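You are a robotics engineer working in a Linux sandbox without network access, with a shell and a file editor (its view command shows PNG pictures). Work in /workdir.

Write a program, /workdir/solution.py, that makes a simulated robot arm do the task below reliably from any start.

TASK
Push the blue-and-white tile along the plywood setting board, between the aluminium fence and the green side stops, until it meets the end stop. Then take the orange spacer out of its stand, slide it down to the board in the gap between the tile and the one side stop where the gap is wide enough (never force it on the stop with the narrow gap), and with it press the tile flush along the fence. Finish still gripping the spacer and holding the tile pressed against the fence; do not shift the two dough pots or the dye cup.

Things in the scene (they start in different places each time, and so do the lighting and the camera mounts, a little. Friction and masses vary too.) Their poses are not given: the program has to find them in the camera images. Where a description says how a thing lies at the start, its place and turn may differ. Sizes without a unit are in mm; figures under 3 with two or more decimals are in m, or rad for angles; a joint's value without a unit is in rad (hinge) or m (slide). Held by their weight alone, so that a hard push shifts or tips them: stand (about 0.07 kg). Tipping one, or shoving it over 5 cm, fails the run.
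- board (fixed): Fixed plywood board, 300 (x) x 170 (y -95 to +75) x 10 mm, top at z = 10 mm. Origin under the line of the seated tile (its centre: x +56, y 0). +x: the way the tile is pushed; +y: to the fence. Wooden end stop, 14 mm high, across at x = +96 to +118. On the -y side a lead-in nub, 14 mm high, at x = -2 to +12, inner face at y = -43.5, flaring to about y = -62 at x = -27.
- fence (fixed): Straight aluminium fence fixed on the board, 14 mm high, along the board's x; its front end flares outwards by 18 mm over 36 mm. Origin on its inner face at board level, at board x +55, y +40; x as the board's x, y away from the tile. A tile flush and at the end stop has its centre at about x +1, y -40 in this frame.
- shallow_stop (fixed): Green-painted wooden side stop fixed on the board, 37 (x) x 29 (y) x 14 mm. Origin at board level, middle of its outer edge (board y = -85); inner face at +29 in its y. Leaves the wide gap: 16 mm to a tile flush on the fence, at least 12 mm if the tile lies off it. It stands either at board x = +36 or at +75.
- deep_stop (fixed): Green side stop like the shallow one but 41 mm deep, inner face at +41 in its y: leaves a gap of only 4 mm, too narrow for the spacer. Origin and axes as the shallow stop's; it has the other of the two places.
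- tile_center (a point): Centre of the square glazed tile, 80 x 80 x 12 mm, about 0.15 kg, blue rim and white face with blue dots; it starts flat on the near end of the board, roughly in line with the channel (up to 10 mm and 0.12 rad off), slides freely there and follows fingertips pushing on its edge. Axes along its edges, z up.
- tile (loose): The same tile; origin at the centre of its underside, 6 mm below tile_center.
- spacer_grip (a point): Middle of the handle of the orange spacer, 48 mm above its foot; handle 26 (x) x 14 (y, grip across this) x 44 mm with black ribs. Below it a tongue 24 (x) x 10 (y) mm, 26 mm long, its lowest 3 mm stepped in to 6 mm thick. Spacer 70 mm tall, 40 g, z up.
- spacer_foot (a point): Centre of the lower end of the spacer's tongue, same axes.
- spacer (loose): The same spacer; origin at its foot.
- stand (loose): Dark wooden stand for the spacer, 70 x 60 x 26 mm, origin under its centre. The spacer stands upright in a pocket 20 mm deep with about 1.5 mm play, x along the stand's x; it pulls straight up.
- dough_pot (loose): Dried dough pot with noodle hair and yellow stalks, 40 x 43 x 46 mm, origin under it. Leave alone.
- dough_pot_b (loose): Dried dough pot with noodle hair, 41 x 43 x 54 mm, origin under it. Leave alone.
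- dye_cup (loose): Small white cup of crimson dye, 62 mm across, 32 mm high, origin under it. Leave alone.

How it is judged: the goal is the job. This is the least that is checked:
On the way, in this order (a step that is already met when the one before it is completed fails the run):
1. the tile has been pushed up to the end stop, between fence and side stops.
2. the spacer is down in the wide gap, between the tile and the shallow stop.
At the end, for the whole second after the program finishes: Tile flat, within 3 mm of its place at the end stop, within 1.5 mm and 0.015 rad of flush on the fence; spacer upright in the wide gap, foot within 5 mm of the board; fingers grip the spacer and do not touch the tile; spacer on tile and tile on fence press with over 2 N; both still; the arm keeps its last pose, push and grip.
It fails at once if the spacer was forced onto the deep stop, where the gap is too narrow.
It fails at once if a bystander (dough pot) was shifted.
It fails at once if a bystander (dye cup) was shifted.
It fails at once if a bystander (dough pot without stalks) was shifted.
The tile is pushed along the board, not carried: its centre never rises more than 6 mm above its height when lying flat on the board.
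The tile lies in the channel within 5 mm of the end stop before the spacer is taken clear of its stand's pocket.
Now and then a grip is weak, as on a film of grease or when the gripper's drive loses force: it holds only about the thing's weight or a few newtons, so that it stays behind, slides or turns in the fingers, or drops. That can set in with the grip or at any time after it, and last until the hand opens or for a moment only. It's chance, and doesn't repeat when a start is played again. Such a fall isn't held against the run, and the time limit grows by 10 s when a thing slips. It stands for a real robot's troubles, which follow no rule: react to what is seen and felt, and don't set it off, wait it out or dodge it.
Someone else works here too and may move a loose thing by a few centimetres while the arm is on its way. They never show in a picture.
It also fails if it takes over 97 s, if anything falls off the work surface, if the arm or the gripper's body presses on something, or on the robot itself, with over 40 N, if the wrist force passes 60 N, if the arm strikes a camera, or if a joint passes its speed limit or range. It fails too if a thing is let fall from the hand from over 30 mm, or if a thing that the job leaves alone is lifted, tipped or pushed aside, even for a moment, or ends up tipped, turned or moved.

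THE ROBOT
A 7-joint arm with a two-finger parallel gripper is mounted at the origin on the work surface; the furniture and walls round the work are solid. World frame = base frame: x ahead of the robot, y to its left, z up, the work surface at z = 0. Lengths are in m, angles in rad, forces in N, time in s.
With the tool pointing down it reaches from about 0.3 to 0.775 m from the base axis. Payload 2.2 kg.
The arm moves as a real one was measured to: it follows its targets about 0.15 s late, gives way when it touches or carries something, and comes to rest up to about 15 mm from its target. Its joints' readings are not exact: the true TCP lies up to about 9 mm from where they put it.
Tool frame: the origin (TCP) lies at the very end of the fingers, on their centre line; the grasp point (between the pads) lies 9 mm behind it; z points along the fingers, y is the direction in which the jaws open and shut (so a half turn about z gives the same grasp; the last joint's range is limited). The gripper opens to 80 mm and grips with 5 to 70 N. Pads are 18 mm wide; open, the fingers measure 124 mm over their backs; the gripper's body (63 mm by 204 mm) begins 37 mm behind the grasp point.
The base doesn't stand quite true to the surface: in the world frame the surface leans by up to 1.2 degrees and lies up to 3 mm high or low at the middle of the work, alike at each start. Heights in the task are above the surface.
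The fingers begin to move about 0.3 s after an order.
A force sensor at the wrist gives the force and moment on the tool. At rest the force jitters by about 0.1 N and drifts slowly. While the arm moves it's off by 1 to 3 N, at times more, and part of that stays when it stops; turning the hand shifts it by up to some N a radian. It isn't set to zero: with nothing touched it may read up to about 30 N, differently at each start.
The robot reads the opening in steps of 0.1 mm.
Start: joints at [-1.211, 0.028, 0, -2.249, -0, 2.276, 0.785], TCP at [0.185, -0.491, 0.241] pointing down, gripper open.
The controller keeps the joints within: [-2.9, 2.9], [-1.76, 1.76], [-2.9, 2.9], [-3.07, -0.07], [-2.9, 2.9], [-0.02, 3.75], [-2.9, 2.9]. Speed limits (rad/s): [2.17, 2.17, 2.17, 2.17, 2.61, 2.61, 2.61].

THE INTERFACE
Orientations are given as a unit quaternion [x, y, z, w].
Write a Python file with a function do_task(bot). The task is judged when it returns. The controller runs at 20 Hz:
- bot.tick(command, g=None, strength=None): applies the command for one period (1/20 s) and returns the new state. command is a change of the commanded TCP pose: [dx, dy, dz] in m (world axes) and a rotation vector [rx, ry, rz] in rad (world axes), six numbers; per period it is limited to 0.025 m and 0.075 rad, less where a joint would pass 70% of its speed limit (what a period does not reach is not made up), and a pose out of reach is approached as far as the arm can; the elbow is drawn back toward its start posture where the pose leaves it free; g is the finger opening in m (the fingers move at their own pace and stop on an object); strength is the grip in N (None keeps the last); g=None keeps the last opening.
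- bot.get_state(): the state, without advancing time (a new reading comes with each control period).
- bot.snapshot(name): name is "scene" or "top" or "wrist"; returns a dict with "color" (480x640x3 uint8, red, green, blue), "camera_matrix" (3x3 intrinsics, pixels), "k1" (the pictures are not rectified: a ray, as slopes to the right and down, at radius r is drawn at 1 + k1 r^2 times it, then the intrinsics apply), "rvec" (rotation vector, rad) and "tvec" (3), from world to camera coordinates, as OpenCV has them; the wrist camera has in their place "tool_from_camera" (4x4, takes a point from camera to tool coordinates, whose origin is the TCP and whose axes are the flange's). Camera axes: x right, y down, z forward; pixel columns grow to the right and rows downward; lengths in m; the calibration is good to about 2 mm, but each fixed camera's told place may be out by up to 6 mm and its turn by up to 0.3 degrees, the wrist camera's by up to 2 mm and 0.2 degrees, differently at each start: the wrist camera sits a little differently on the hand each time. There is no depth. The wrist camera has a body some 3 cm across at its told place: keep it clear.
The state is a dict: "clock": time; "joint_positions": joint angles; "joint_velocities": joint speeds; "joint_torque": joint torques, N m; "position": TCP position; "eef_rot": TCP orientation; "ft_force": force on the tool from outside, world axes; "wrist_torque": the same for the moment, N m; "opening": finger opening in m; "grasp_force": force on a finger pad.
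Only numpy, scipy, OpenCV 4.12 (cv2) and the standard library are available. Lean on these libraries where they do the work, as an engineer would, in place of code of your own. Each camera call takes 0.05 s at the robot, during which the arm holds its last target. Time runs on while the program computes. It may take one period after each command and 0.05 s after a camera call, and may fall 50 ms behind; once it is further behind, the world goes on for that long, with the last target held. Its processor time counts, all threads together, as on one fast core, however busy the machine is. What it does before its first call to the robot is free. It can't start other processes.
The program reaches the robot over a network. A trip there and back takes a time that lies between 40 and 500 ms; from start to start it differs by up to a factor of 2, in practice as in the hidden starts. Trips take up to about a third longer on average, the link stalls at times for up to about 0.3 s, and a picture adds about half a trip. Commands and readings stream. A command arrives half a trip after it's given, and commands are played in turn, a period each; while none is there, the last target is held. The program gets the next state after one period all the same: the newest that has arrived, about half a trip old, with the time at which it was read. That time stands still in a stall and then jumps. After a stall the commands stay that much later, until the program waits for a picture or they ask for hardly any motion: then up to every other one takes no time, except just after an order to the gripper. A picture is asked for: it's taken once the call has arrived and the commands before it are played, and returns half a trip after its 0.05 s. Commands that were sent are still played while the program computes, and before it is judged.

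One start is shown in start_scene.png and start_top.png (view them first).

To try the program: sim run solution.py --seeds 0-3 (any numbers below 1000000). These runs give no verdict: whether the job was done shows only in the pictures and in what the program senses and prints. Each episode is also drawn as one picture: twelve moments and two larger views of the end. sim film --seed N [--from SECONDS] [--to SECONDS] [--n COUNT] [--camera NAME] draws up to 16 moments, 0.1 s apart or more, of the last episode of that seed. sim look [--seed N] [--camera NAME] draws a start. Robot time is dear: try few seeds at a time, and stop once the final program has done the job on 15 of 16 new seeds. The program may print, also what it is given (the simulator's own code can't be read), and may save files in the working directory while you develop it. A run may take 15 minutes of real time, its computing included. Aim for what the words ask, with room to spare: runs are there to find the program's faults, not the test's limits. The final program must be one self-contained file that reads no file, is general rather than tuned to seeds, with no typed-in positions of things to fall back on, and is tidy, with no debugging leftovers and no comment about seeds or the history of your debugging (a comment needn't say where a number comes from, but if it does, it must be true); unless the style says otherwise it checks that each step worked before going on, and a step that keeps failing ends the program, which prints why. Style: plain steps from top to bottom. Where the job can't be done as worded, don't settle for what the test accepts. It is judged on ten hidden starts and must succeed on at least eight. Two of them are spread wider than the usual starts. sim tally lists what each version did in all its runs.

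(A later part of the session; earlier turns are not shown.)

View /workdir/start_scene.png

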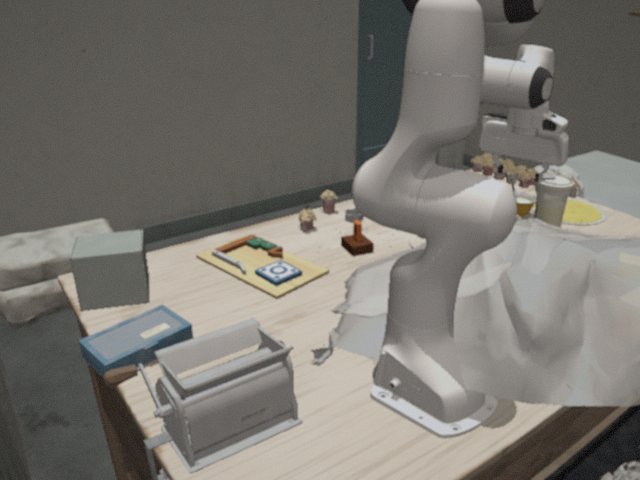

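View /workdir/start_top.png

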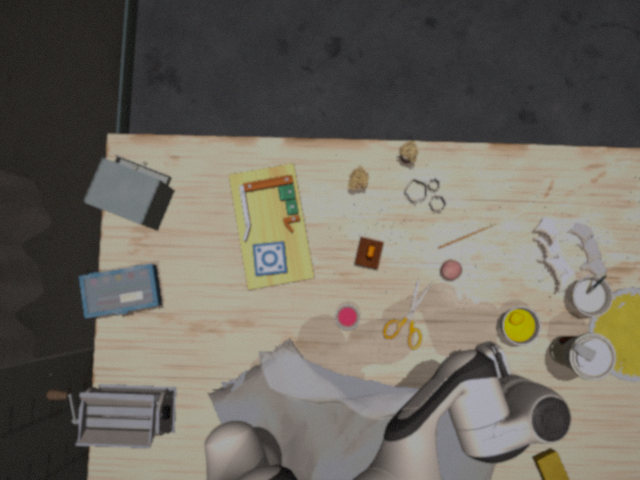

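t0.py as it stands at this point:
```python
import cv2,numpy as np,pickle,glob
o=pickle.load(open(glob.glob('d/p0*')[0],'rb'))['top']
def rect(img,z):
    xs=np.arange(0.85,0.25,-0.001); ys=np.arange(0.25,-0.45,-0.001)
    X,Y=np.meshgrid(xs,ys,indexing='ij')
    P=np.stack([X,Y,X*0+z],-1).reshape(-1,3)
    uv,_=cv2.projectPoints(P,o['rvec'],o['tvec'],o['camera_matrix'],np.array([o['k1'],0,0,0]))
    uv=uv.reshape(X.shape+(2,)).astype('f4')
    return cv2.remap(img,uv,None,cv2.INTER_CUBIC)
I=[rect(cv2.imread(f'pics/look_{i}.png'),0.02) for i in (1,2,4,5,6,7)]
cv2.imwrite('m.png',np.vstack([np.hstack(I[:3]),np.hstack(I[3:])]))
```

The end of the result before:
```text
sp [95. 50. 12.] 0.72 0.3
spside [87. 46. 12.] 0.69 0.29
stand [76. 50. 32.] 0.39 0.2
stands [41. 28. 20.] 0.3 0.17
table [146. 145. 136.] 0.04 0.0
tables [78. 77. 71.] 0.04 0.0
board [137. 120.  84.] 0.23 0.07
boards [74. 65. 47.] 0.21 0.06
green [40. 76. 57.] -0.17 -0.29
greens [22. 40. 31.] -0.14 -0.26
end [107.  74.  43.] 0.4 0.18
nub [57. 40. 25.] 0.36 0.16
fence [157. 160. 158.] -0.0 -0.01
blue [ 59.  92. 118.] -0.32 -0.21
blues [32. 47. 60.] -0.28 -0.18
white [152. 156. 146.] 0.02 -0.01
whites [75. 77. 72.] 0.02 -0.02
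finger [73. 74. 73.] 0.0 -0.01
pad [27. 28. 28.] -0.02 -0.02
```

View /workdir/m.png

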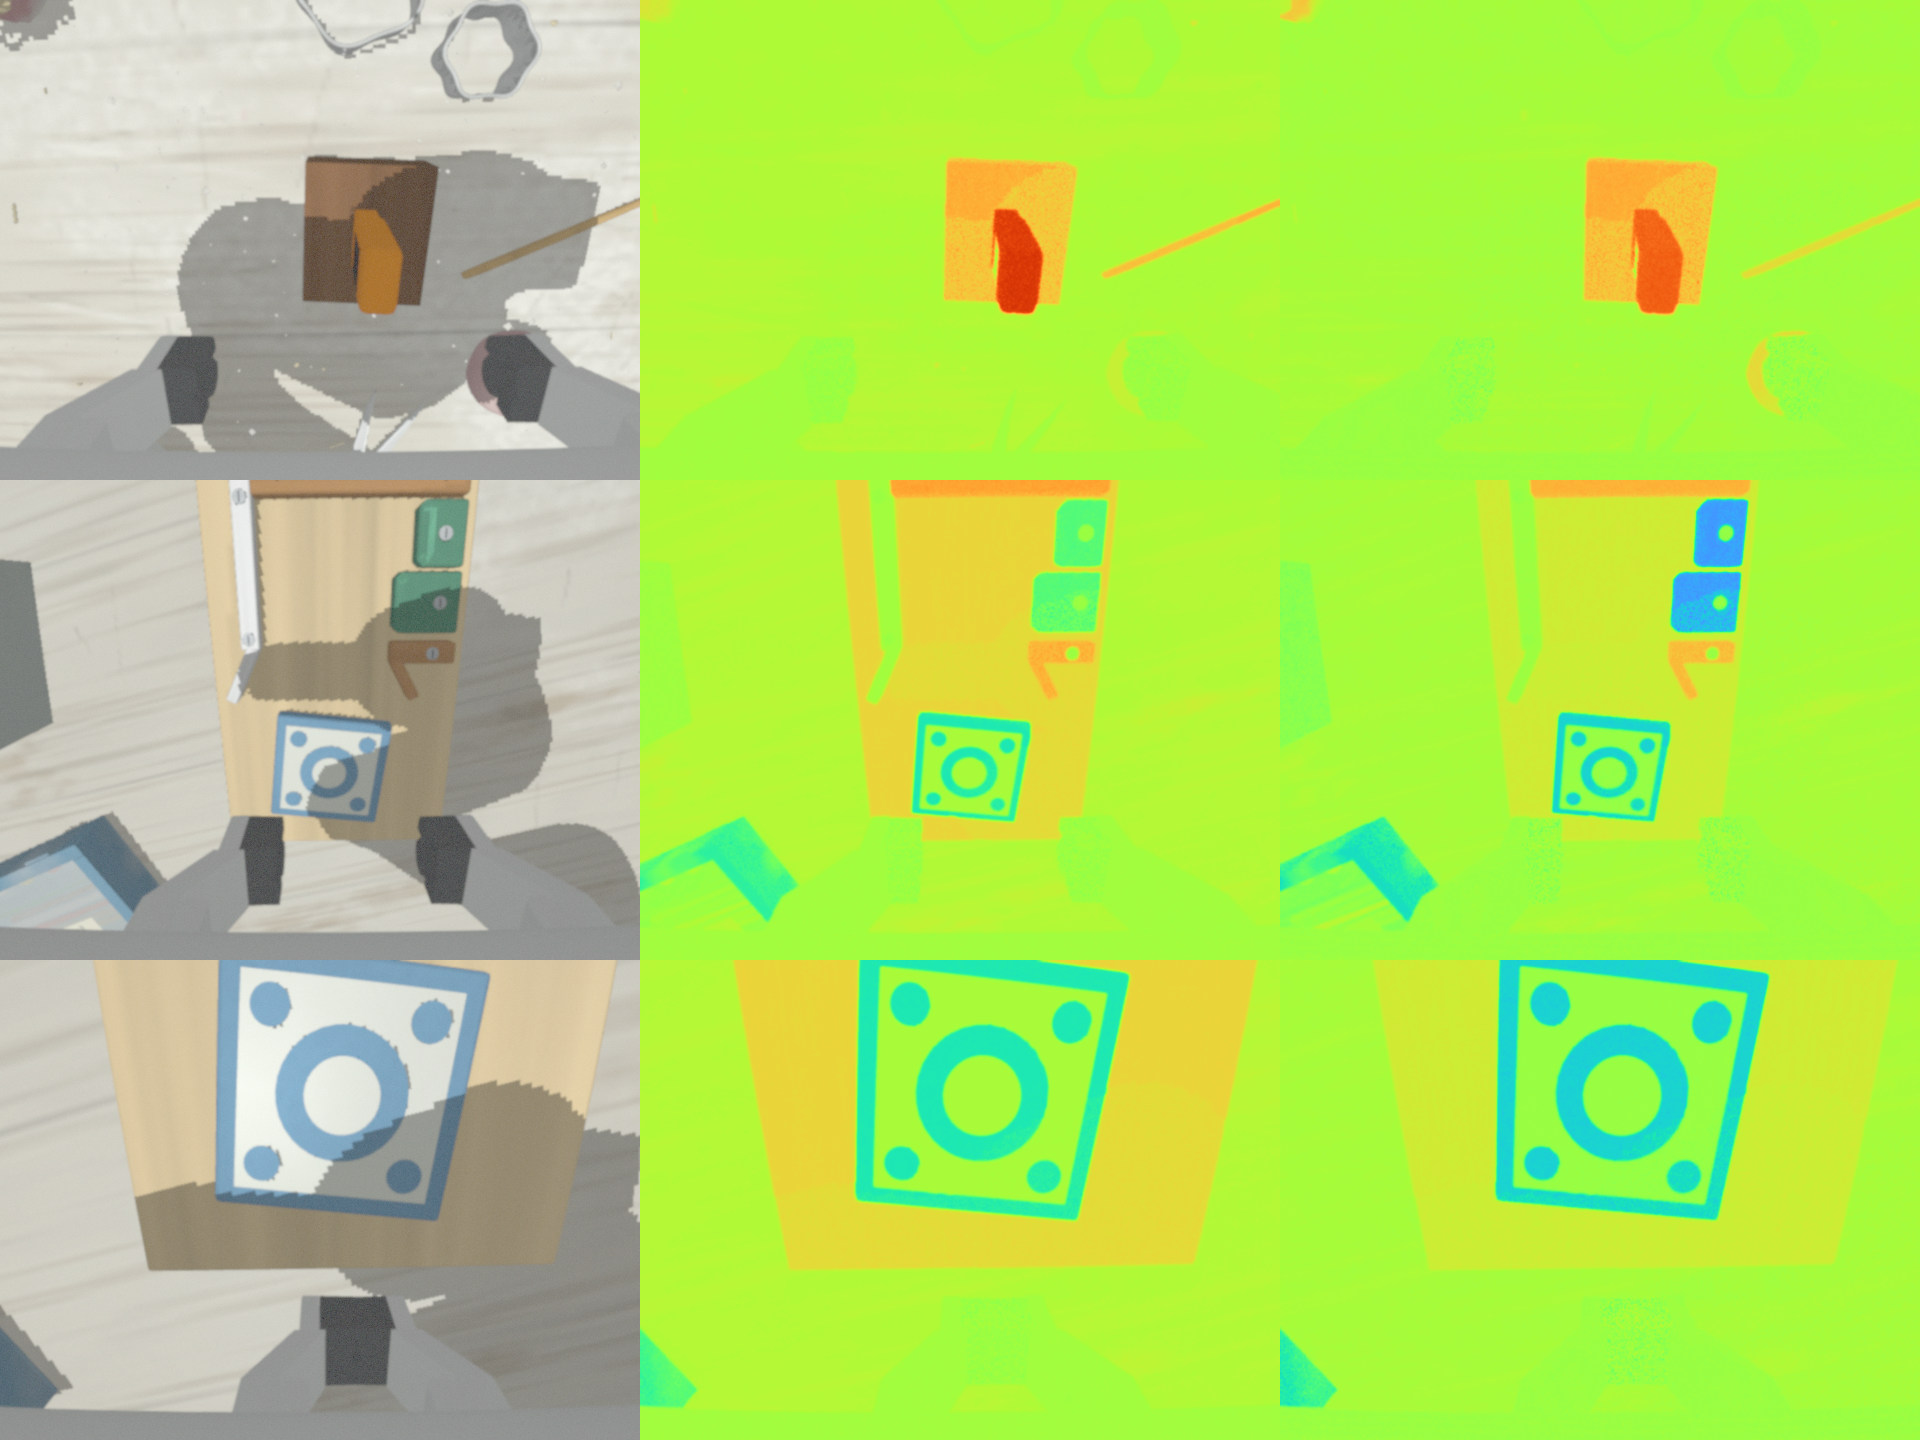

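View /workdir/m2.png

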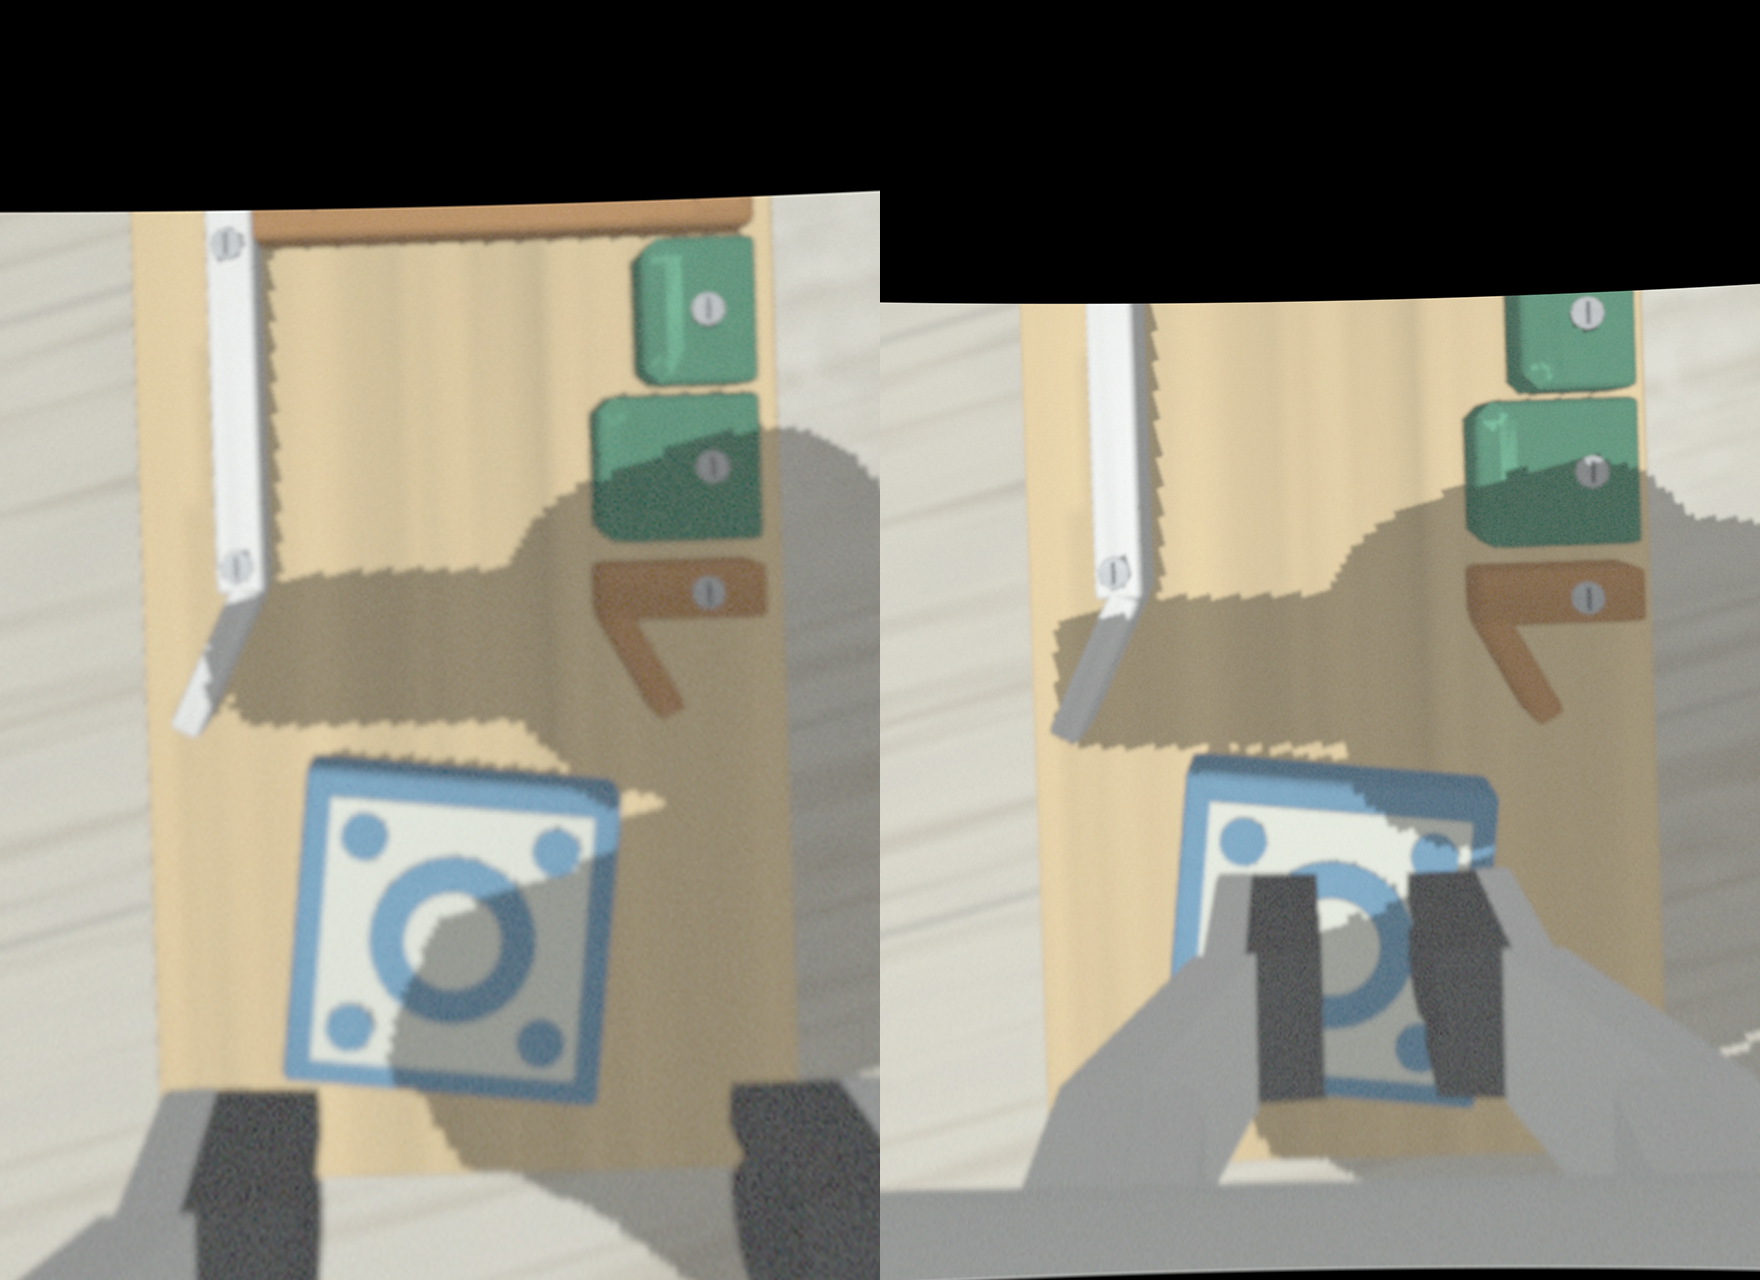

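```bash
cd /workdir; cat > part_vision.py <<'E'
"""Push the tile to the end stop, then press it against the fence with the spacer.

Poses are 4x4 matrices in the world frame, lengths are in metres unless
multiplied by MM. The top camera says roughly where things are; the wrist camera
measures them again just before each contact, so that the arm's errors cancel.
"""
from collections import namedtuple
from itertools import product

import cv2
import numpy as np
from scipy.optimize import least_squares
from scipy.spatial.transform import Rotation

MM = 0.001
PERIOD = 0.05


class StepFailed(Exception):
    """A step did not work, and trying again did not help."""


# ---------------------------------------------------------------- poses

def pose(x=0.0, y=0.0, z=0.0, yaw=0.0):
    return twist([x, y, z, 0.0, 0.0, yaw])


def twist(six):
    """The pose with this translation and rotation vector."""
    out = np.eye(4)
    out[:3, :3] = cv2.Rodrigues(np.array(six[3:], float))[0]
    out[:3, 3] = six[:3]
    return out


def difference(to, start):
    """Translation and rotation vector from one pose to another, in world axes."""
    turn = Rotation.from_matrix(to[:3, :3] @ start[:3, :3].T).as_rotvec()
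    return np.r_[to[:3, 3] - start[:3, 3], turn]


def advanced(start, six):
    """The inverse of difference()."""
    out = twist(six)
    out[:3, :3] = out[:3, :3] @ start[:3, :3]
    out[:3, 3] += start[:3, 3]
    return out


def raised(start, height):
    return pose(z=height) @ start


def relative(frame, other):
    return np.linalg.inv(frame) @ other


def transform(frame, points):
    return np.asarray(points) @ frame[:3, :3].T + frame[:3, 3]


def yaw_of(frame):
    return np.arctan2(frame[1, 0], frame[0, 0])


def tilt_of(frame):
    return np.arccos(np.clip(frame[2, 2], -1, 1))


POINT_DOWN = twist([0, 0, 0, np.pi, 0, 0])


# ---------------------------------------------------------------- shapes (in mm)

def box(xs, ys, zs):
    return np.array(list(product(xs, ys, zs))) * MM


def bevelled_box(xs, ys, zs, bevel):
    inset = np.array([bevel, -bevel])
    return np.vstack([box(xs + inset, ys, zs), box(xs, ys + inset, zs)])


def disc(x, y, z, radius):
    a = np.linspace(0, 2 * np.pi, 20, endpoint=False)
    return np.c_[x + radius * np.cos(a), y + radius * np.sin(a), np.full(len(a), z)] * MM


# Colours are (red against blue, red against green), which shadows hardly change.
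NEUTRAL, TABLE, PLYWOOD = (0.0, 0.0), (0.05, 0.01), (0.25, 0.07)
BLUE, GREEN, BROWN, ORANGE = (-0.32, -0.2), (-0.17, -0.3), (0.42, 0.2), (0.75, 0.3)

# A convex piece of a thing, with its colour and the colour that lies around it.
Part = namedtuple("Part", "corners colour around")

TILE = [Part(box((-40, 40), (-40, 40), (0, 12)), BLUE, PLYWOOD),
        Part(box((-34, 34), (-34, 34), (12,)), NEUTRAL, BLUE),
        Part(disc(0, 0, 12, 21), BLUE, NEUTRAL),
        Part(disc(0, 0, 12, 12.5), NEUTRAL, BLUE),
        *(Part(disc(x, y, 12, 6), BLUE, NEUTRAL) for x, y in product((-24, 24), repeat=2))]
STAND = [Part(box((-35, 35), (-30, 30), (0, 26)), BROWN, TABLE)]
SPACER = [Part(bevelled_box((-13, 13), (-7, 7), (26, 70), 2), ORANGE, PLYWOOD),
          Part(box((-12, 12), (-5, 5), (3, 26)), ORANGE, PLYWOOD),
          Part(box((-12, 12), (-3, 3), (0, 3)), ORANGE, PLYWOOD)]
STOP_PLACES = (36, 75)


def board_parts(shallow_at=None):
    """The board and its fixtures; both stops are drawn shallow until it is known which is."""
    stops = [box((x - 18.5, x + 18.5), (-85, -56 if shallow_at in (x, None) else -44), (0, 14))
             for x in STOP_PLACES]
    return [Part(box((-150, 150), (-95, 75), (-10, 0)), PLYWOOD, TABLE),
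            Part(box((96, 118), (-85, 40), (0, 14)), BROWN, PLYWOOD),
            Part(box((-2, 12), (-85, -43.5), (0, 14)), BROWN, PLYWOOD),
            Part(box((8, 118), (40, 50), (0, 14)), NEUTRAL, PLYWOOD),
            *(Part(stop, GREEN, PLYWOOD) for stop in stops)]


def hand_shapes(opening):
    """What the gripper hides from the wrist camera, in the tool frame."""
    inner = opening / MM / 2
    shapes = [box((-32, 32), (-60, 60), (-60, -45))]
    for side in (-1, 1):
        tip, knuckle, root = (box((-half, half), (side * inner, side * (inner + thick)), (z,))
                              for half, thick, z in ((9, 10, 0), (10, 13, -18), (11, 26, -46)))
        shapes += [np.vstack([tip, knuckle]), np.vstack([knuckle, root])]
    return shapes


def shapes_at(frame, parts):
    return [transform(frame, part.corners) for part in parts]


# ---------------------------------------------------------------- seeing

class View:
    """One picture, with the pose of its camera."""

    def __init__(self, shot, tool=None, opening=None):
        self.matrix, self.k1 = shot["camera_matrix"], shot["k1"]
        self.tool = tool
        if "tool_from_camera" in shot:
            self.from_world = np.linalg.inv(tool @ shot["tool_from_camera"])
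            self.hand = [transform(tool, shape) for shape in hand_shapes(opening)]
        else:
            self.from_world = twist(np.r_[shot["tvec"], shot["rvec"]])
            self.hand = []
        self.rgb = cv2.GaussianBlur(shot["color"].astype(np.float32), (0, 0), 0.7) + 2
        r, g, b = cv2.split(self.rgb)
        self.colour = cv2.merge([(r - b) / (r + b), (r - g) / (r + g)])

    def project(self, points):
        p = transform(self.from_world, points)
        slope = p[..., :2] / np.maximum(p[..., 2:], 0.01)
        slope *= 1 + self.k1 * np.minimum((slope ** 2).sum(-1, keepdims=True), 2)
        return slope * np.diag(self.matrix)[:2] + self.matrix[:2, 2]

    def on_plane(self, pixels, height):
        """The points at this height that are drawn at these pixels."""
        slope = cv2.undistortPoints(np.array(pixels, float).reshape(-1, 1, 2), self.matrix,
                                    np.array([self.k1, 0, 0, 0]))[:, 0]
        camera = np.linalg.inv(self.from_world)
        rays = np.c_[slope, np.ones(len(slope))] @ camera[:3, :3].T
        return camera[:3, 3] + rays * (height - camera[2, 3]) / rays[:, 2:]

    def mask(self, shapes):
        out = np.zeros(self.colour.shape[:2], np.uint8)
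        for shape in shapes:
            hull = cv2.convexHull(np.round(self.project(shape)).astype(np.int32))
            cv2.fillConvexPoly(out, hull, 1)
        return out


def sample(image, pixels, outside=0):
    return cv2.remap(image, pixels.astype(np.float32), None, cv2.INTER_LINEAR,
                     borderValue=outside)


def search(view, parts, centre, reach, yaws, top):
    """Match a thing's plan view round a centre. Returns its pose and the correlation."""
    cell = 2.5 * MM
    half = int(max(np.hypot(*part.corners[:, :2].T).max() for part in parts) / cell) + 3
    span = int(reach / cell) + half
    x, y = np.meshgrid(*[np.arange(-span, span + 1) * cell] * 2)
    grid = transform(centre, np.dstack([x, y, np.full_like(x, top)]))
    plan = sample(view.colour, view.project(grid))
    best, best_score = centre, -1
    for yaw in yaws:
        template = np.full((2 * half + 1, 2 * half + 1, 2), parts[0].around, np.float32)
        for part in parts:
            corners = transform(pose(yaw=yaw), part.corners)[:, :2] / cell + half
            hull = cv2.convexHull(np.round(corners * 16).astype(np.int32))
            cv2.fillConvexPoly(template, hull, part.colour, shift=4)
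        _, score, _, at = cv2.minMaxLoc(cv2.matchTemplate(plan, template, cv2.TM_CCOEFF_NORMED))
        if score > best_score:
            best, best_score = centre @ pose(*(np.array(at) + half - span) * cell, 0, yaw), score
    return best, best_score


def outline(view, parts, frame, hidden):
    """Visible points on the parts' silhouettes, their outward normals and colour steps."""
    points, normals, steps = [], [], []
    drawn = [view.project(shape).astype(np.float32) for shape in shapes_at(frame, parts)]
    for part, pixels in zip(parts, drawn):
        alike = [cv2.convexHull(theirs) for other, theirs in zip(parts, drawn)
                 if other is not part and other.colour == part.colour == ORANGE]
        hull = cv2.convexHull(pixels, returnPoints=False).ravel()
        for a, b in zip(hull, np.roll(hull, -1)):
            along = pixels[b] - pixels[a]
            length = np.linalg.norm(along)
            count = min(int(length / 5 + 0.6), 40)
            for t in (np.arange(count) + 0.5) / max(count, 1):
                spot = (pixels[a] + t * along).tolist()
                if all(cv2.pointPolygonTest(other, spot, True) < -1 for other in alike):
                    points.append((1 - t) * part.corners[a] + t * part.corners[b])
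                    normals.append((along[1] / length, -along[0] / length))
                    steps.append(np.subtract(part.around, part.colour))
    points, normals, steps = np.array(points), np.array(normals), np.array(steps)
    seen = sample(hidden, view.project(transform(frame, points))[None], outside=1)[0] == 0
    return points[seen], normals[seen], steps[seen]


def find_edges(view, pixels, normals, steps, reach):
    """Look along each normal for the expected colour step. Returns the pixels, and which hold."""
    offsets = np.arange(-reach - 1, reach + 1.1, 0.5)
    lines = np.clip(pixels[:, None] + offsets[:, None] * normals[:, None], 0, (639, 479))
    along = steps / np.linalg.norm(steps, axis=1, keepdims=True)
    colour = (sample(view.colour, lines) * along[:, None]).sum(-1)
    rgb = sample(view.rgb, lines)
    offsets = offsets[2:-2]
    rise = colour[:, 4:] - colour[:, :-4]
    peak = (rise * (1 - 0.5 * (offsets / reach) ** 2)).argmax(1)
    # Blur shifts a colour edge to its darker side; the step in raw values stays in place.
    weight = ((rgb[:, 4:] - rgb[:, :-4]) ** 2).sum(-1) ** 2 + 1e-6
    weight *= np.abs(offsets - offsets[peak, None]) <= 2
    shift = (weight * offsets).sum(1) / weight.sum(1)
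    return pixels + shift[:, None] * normals, rise[np.arange(len(peak)), peak] > 0.035


def fit(view, parts, guess, freedom, behind=(), reaches=(14, 7, 3)):
    """Fit a thing's outline to the picture, starting from a guess.

    freedom: how far the guess may be off (mm along x, y, z; rad about them; the thing's axes).
    behind: shapes that hide it. Returns the pose and the share of the outline that matches.
    """
    scale = np.array(freedom) * [MM, MM, MM, 1, 1, 1]
    hidden = cv2.dilate(view.mask([*view.hand, *behind]), np.ones((9, 9)), borderValue=1)
    change, share = np.zeros(6), 0.0
    for reach in reaches:
        frame = guess @ twist(change * scale)
        points, normals, steps = outline(view, parts, frame, hidden)
        if len(points) < 12:
            return guess, 0.0
        edges, found = find_edges(view, view.project(transform(frame, points)),
                                  normals, steps, reach)

        def misses(trial):
            pixels = view.project(transform(guess @ twist(trial * scale), points))
            return ((pixels - edges) * normals).sum(1)[found]

        def residuals(trial):
            miss, soft = misses(trial), reach / 4
            return np.r_[np.sign(miss) * soft * np.sqrt(np.log1p((miss / soft) ** 2)), trial]

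        change = least_squares(residuals, change, method="lm", ftol=1e-4).x
        share = (np.abs(misses(change)) < 1.5).sum() / len(points)
    return guess @ twist(change * scale), share
E
cat > dbg.py <<'E'
import cv2,numpy as np
def draw(S,view,items,zoom=1):
    im=(255*(view.rgb[...,::-1]/max(180,view.rgb.max())).clip(0,1)**.7).astype('u1')
    im=cv2.resize(im,None,fx=zoom,fy=zoom,interpolation=cv2.INTER_CUBIC)
    hid=view.mask(view.hand)
    for sh in view.hand: cv2.polylines(im,[cv2.convexHull(((view.project(sh)+.5)*zoom).astype('i4'))],True,(0,255,255))
    for parts,fr in items:
        p,_,_=S.outline(view,parts,fr,hid)
        for u in (view.project(S.transform(fr,p))+.5)*zoom-.5: cv2.circle(im,tuple((u*16).astype(int)),14,(255,0,255),-1,cv2.LINE_AA,4)
    return im
def grid(I,n,fn='m.png'):
    I=list(I)
    while len(I)%n: I.append(I[0]*0)
    cv2.imwrite(fn,np.vstack([np.hstack(I[i:i+n]) for i in range(0,len(I),n)]))
def fmt(T):
    from scipy.spatial.transform import Rotation as R
    return '%s %s'%((T[:3,3]*1e3).round(1),R.from_matrix(T[:3,:3]).as_euler('xyz').round(3))
np.set_printoptions(suppress=True,linewidth=200)
E
cat > t4.py <<'E'
import part_vision as S,pickle,glob,time
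from part_vision import *
from dbg import *
cv2.setNumThreads(1)
o=pickle.load(open(glob.glob('d/p0*')[0],'rb'))['top'];I=[]
for i in list(range(8,0,-1)):
    o['color']=cv2.imread(f'pics/look_{i}.png')[...,::-1];t=time.time();v=View(o)
    B,s=search(v,board_parts(),pose(.52,-.05,.01),.35,np.arange(-.9,.91,.06),.007)
    B,s2=fit(v,board_parts(),B,(10,10,0,0,0,.1),reaches=(5,3))
    T,s3=search(v,TILE,B@pose(-.08),.07,np.arange(-.75,.8,.1),.012)
    T,s4=fit(v,TILE,T,(10,10,0,0,0,.1),reaches=(3,2))
    D,s5=search(v,STAND+SPACER,pose(.52,-.15,0),.35,np.arange(-1.5,1.6,.15),.026)
    D,s6=fit(v,STAND,D,(10,10,0,0,0,.2),reaches=(5,3))
    print(i,fmt(B),fmt(relative(B,T)),fmt(D),np.round([s,s2,s3,s4,s5,s6],2),round(time.time()-t,2))
    print('    ',[sample(v.colour,v.project(transform(F,[[p]])))[0,0].round(2) for F,p in ((D,(0,0,.076)),(D,(-.025,.02,.026)),(B,(.107,-.02,.014)),(B,(0.03,0,0)),(B,(0,.12,0)))])
    I.append(draw(S,v,[(board_parts(),B),(TILE,T),(STAND,D)],2)[240:680,320:920])
grid(I,3,'m2.png')
log,p=pickle.load(open('d/p1.pkl','rb'));I=[]
for i,o in enumerate(p):
    s=o['s'];tool=twist(np.r_[s['position'],Rotation.from_quat(s['eef_rot']).as_rotvec()]);t=time.time();v=View(o,tool,s['opening'])
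    if i<3:
        D,s5=search(v,STAND+SPACER,D,.07,np.arange(-.6,.61,.1),.026)
        D,s6=fit(v,STAND,D,(10,10,5,.01,.01,.2),shapes_at(raised(D,.006),SPACER))
        P,s7=fit(v,SPACER,raised(D,.006),(2,2,1,.03,.03,.05),reaches=(8,4,3))
        print(i,fmt(D),fmt(relative(D,P)),np.round([s5,s6,s7],2),time.time()-t);I.append(draw(S,v,[(STAND,D),(SPACER,P)]))
    else:
        T,s3=search(v,TILE,T,.05,np.arange(-.3,.31,.1),.012)
        T,s4=fit(v,TILE,T,(10,10,5,.01,.01,.1),reaches=(8,4,3))
        B,s2=fit(v,board_parts(75),B,(10,10,5,.01,.01,.05),reaches=(20,10,5,3))
        print(i,fmt(B),fmt(T),fmt(relative(B,T)),np.round([s2,s3,s4],2),time.time()-t);I.append(draw(S,v,[(board_parts(75),B),(TILE,T)]))
grid(I,3)
E
python3 t4.py
```

View /workdir/m.png

View /workdir/m2.png

```text
8 [623.9  20.6  10. ] [ 0.     0.    -0.112] [-76.8   2.1   0. ] [ 0.     0.    -0.072] [ 453.8 -155.8    0. ] [ 0.     0.    -0.156] [0.56 0.94 0.86 0.97 0.9  1.  ] 0.68
     [array([0.94, 0.24], dtype=float32), array([0.56, 0.3 ], dtype=float32), array([0.53, 0.23], dtype=float32), array([0.28, 0.1 ], dtype=float32), array([0.08, 0.04], dtype=float32)]
7 [574.7  28.5  10. ] [ 0.     0.    -0.076] [-83.2   7.4   0. ] [0.    0.    0.027] [ 502.9 -277.5    0. ] [0.    0.    0.306] [0.7  0.92 0.82 1.   0.88 1.  ] 0.65
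     [array([0.57, 0.18], dtype=float32), array([0.29, 0.18], dtype=float32), array([0.43, 0.2 ], dtype=float32), array([0.26, 0.11], dtype=float32), array([0.07, 0.03], dtype=float32)]
6 [584.9  86.4  10. ] [ 0.     0.    -0.085] [-76.4   3.7   0. ] [0.    0.    0.011] [ 455. -167.    0.] [0.    0.    0.344] [0.62 0.84 0.79 0.99 0.88 1.  ] 0.64
     [array([0.92, 0.22], dtype=float32), array([0.5 , 0.27], dtype=float32), array([0.56, 0.24], dtype=float32), array([0.29, 0.09], dtype=float32), array([0.09, 0.03], dtype=float32)]
5 [494.9 -15.7  10. ] [ 0.     0.    -0.174] [-72.8  -5.9   0. ] [0.    0.    0.041] [ 416.3 -182.4    0. ] [0.    0.    0.109] [0.45 0.94 0.85 0.96 0.9  1.  ] 0.69
     [array([0.88, 0.22], dtype=float32), array([0.52, 0.27], dtype=float32), array([0.51, 0.23], dtype=float32), array([ 0.17, -0.  ], dtype=float32), array([0.05, 0.01], dtype=float32)]
4 [566.9 -90.4  10. ] [0.    0.    0.064] [-76.3   4.2   0. ] [ 0.     0.    -0.125] [ 493.1 -308.8    0. ] [0.    0.    0.342] [0.72 0.93 0.82 1.   0.88 1.  ] 0.64
     [array([0.95, 0.34], dtype=float32), array([0.47, 0.26], dtype=float32), array([0.49, 0.22], dtype=float32), array([0.29, 0.11], dtype=float32), array([0.06, 0.03], dtype=float32)]
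3 [535.8  12.8  10. ] [ 0.     0.    -0.171] [-74.6  -1.5   0. ] [ 0.     0.    -0.041] [ 502.7 -177.9    0. ] [0.    0.    0.135] [0.66 0.85 0.82 1.   0.88 1.  ] 0.62
     [array([0.98, 0.35], dtype=float32), array([0.54, 0.28], dtype=float32), array([0.54, 0.22], dtype=float32), array([0.29, 0.1 ], dtype=float32), array([0.09, 0.04], dtype=float32)]
2 [577.  142.4  10. ] [0.   0.   0.25] [-83.6  -5.8   0. ] [0.    0.    0.056] [ 540.6 -188.7    0. ] [0.    0.    0.675] [0.72 0.94 0.86 1.   0.88 1.  ] 0.62
     [array([0.98, 0.36], dtype=float32), array([0.52, 0.28], dtype=float32), array([0.59, 0.27], dtype=float32), array([0.32, 0.09], dtype=float32), array([0.11, 0.04], dtype=float32)]
1 [517.6  81.7  10. ] [ 0.     0.    -0.248] [-80.  -4.   0.] [ 0.     0.    -0.114] [ 527.1 -368.1    0. ] [ 0.     0.    -0.059] [0.72 0.92 0.86 1.   0.88 1.  ] 0.6
     [array([0.98, 0.35], dtype=float32), array([0.49, 0.25], dtype=float32), array([0.51, 0.22], dtype=float32), array([0.28, 0.1 ], dtype=float32), array([0.08, 0.03], dtype=float32)]
0 [ 527.6 -376.3    7.3] [-0.002  0.    -0.043] [-0.  -0.8  5.8] [-0.031  0.014  0.02 ] [0.92 1.   0.81] 0.04973769187927246
1 [ 528.  -374.2    8.3] [-0.009  0.003 -0.041] [-1.4 -0.7  5.1] [-0.024  0.038  0.022] [0.84 1.   0.8 ] 0.0567317008972168
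2 [ 527.9 -375.6    7.6] [-0.009  0.003 -0.043] [-0.2 -0.9  5.8] [-0.025  0.014  0.023] [0.9  1.   0.85] 0.046350955963134766
3 [521.2  81.   15.3] [-0.01  -0.018 -0.213] [440.1  93.9  12.5] [ 0.002 -0.008 -0.332] [-82.   -4.5  -1.4] [ 0.01   0.01  -0.119] [0.78 0.85 1.  ] 0.08339333534240723
4 [519.8  81.3  13.8] [-0.011 -0.012 -0.211] [438.5  94.9  12.3] [ 0.001 -0.016 -0.334] [-82.3  -3.7  -0.5] [ 0.01  -0.003 -0.122] [0.61 0.67 1.  ] 0.08736705780029297
5 [519.7  85.9  14.7] [-0.005 -0.001 -0.214] [440.2  98.7  13.9] [ 0.005 -0.007 -0.327] [-80.4  -4.3  -0.7] [ 0.01  -0.005 -0.114] [1.   0.79 0.76] 0.10196304321289062
6 [519.7  86.   14.5] [-0.005  0.001 -0.214] [440.2  98.9  14. ] [ 0.005 -0.007 -0.328] [-80.4  -4.3  -0.6] [ 0.01  -0.007 -0.114] [1.   0.77 0.78] 0.09382462501525879
7 [519.7  86.   14.5] [-0.005  0.001 -0.214] [439.6  98.9  14.4] [ 0.005 -0.004 -0.329] [-81.   -4.4  -0.2] [ 0.011 -0.004 -0.115] [0.   0.73 0.6 ] 0.09465599060058594
```

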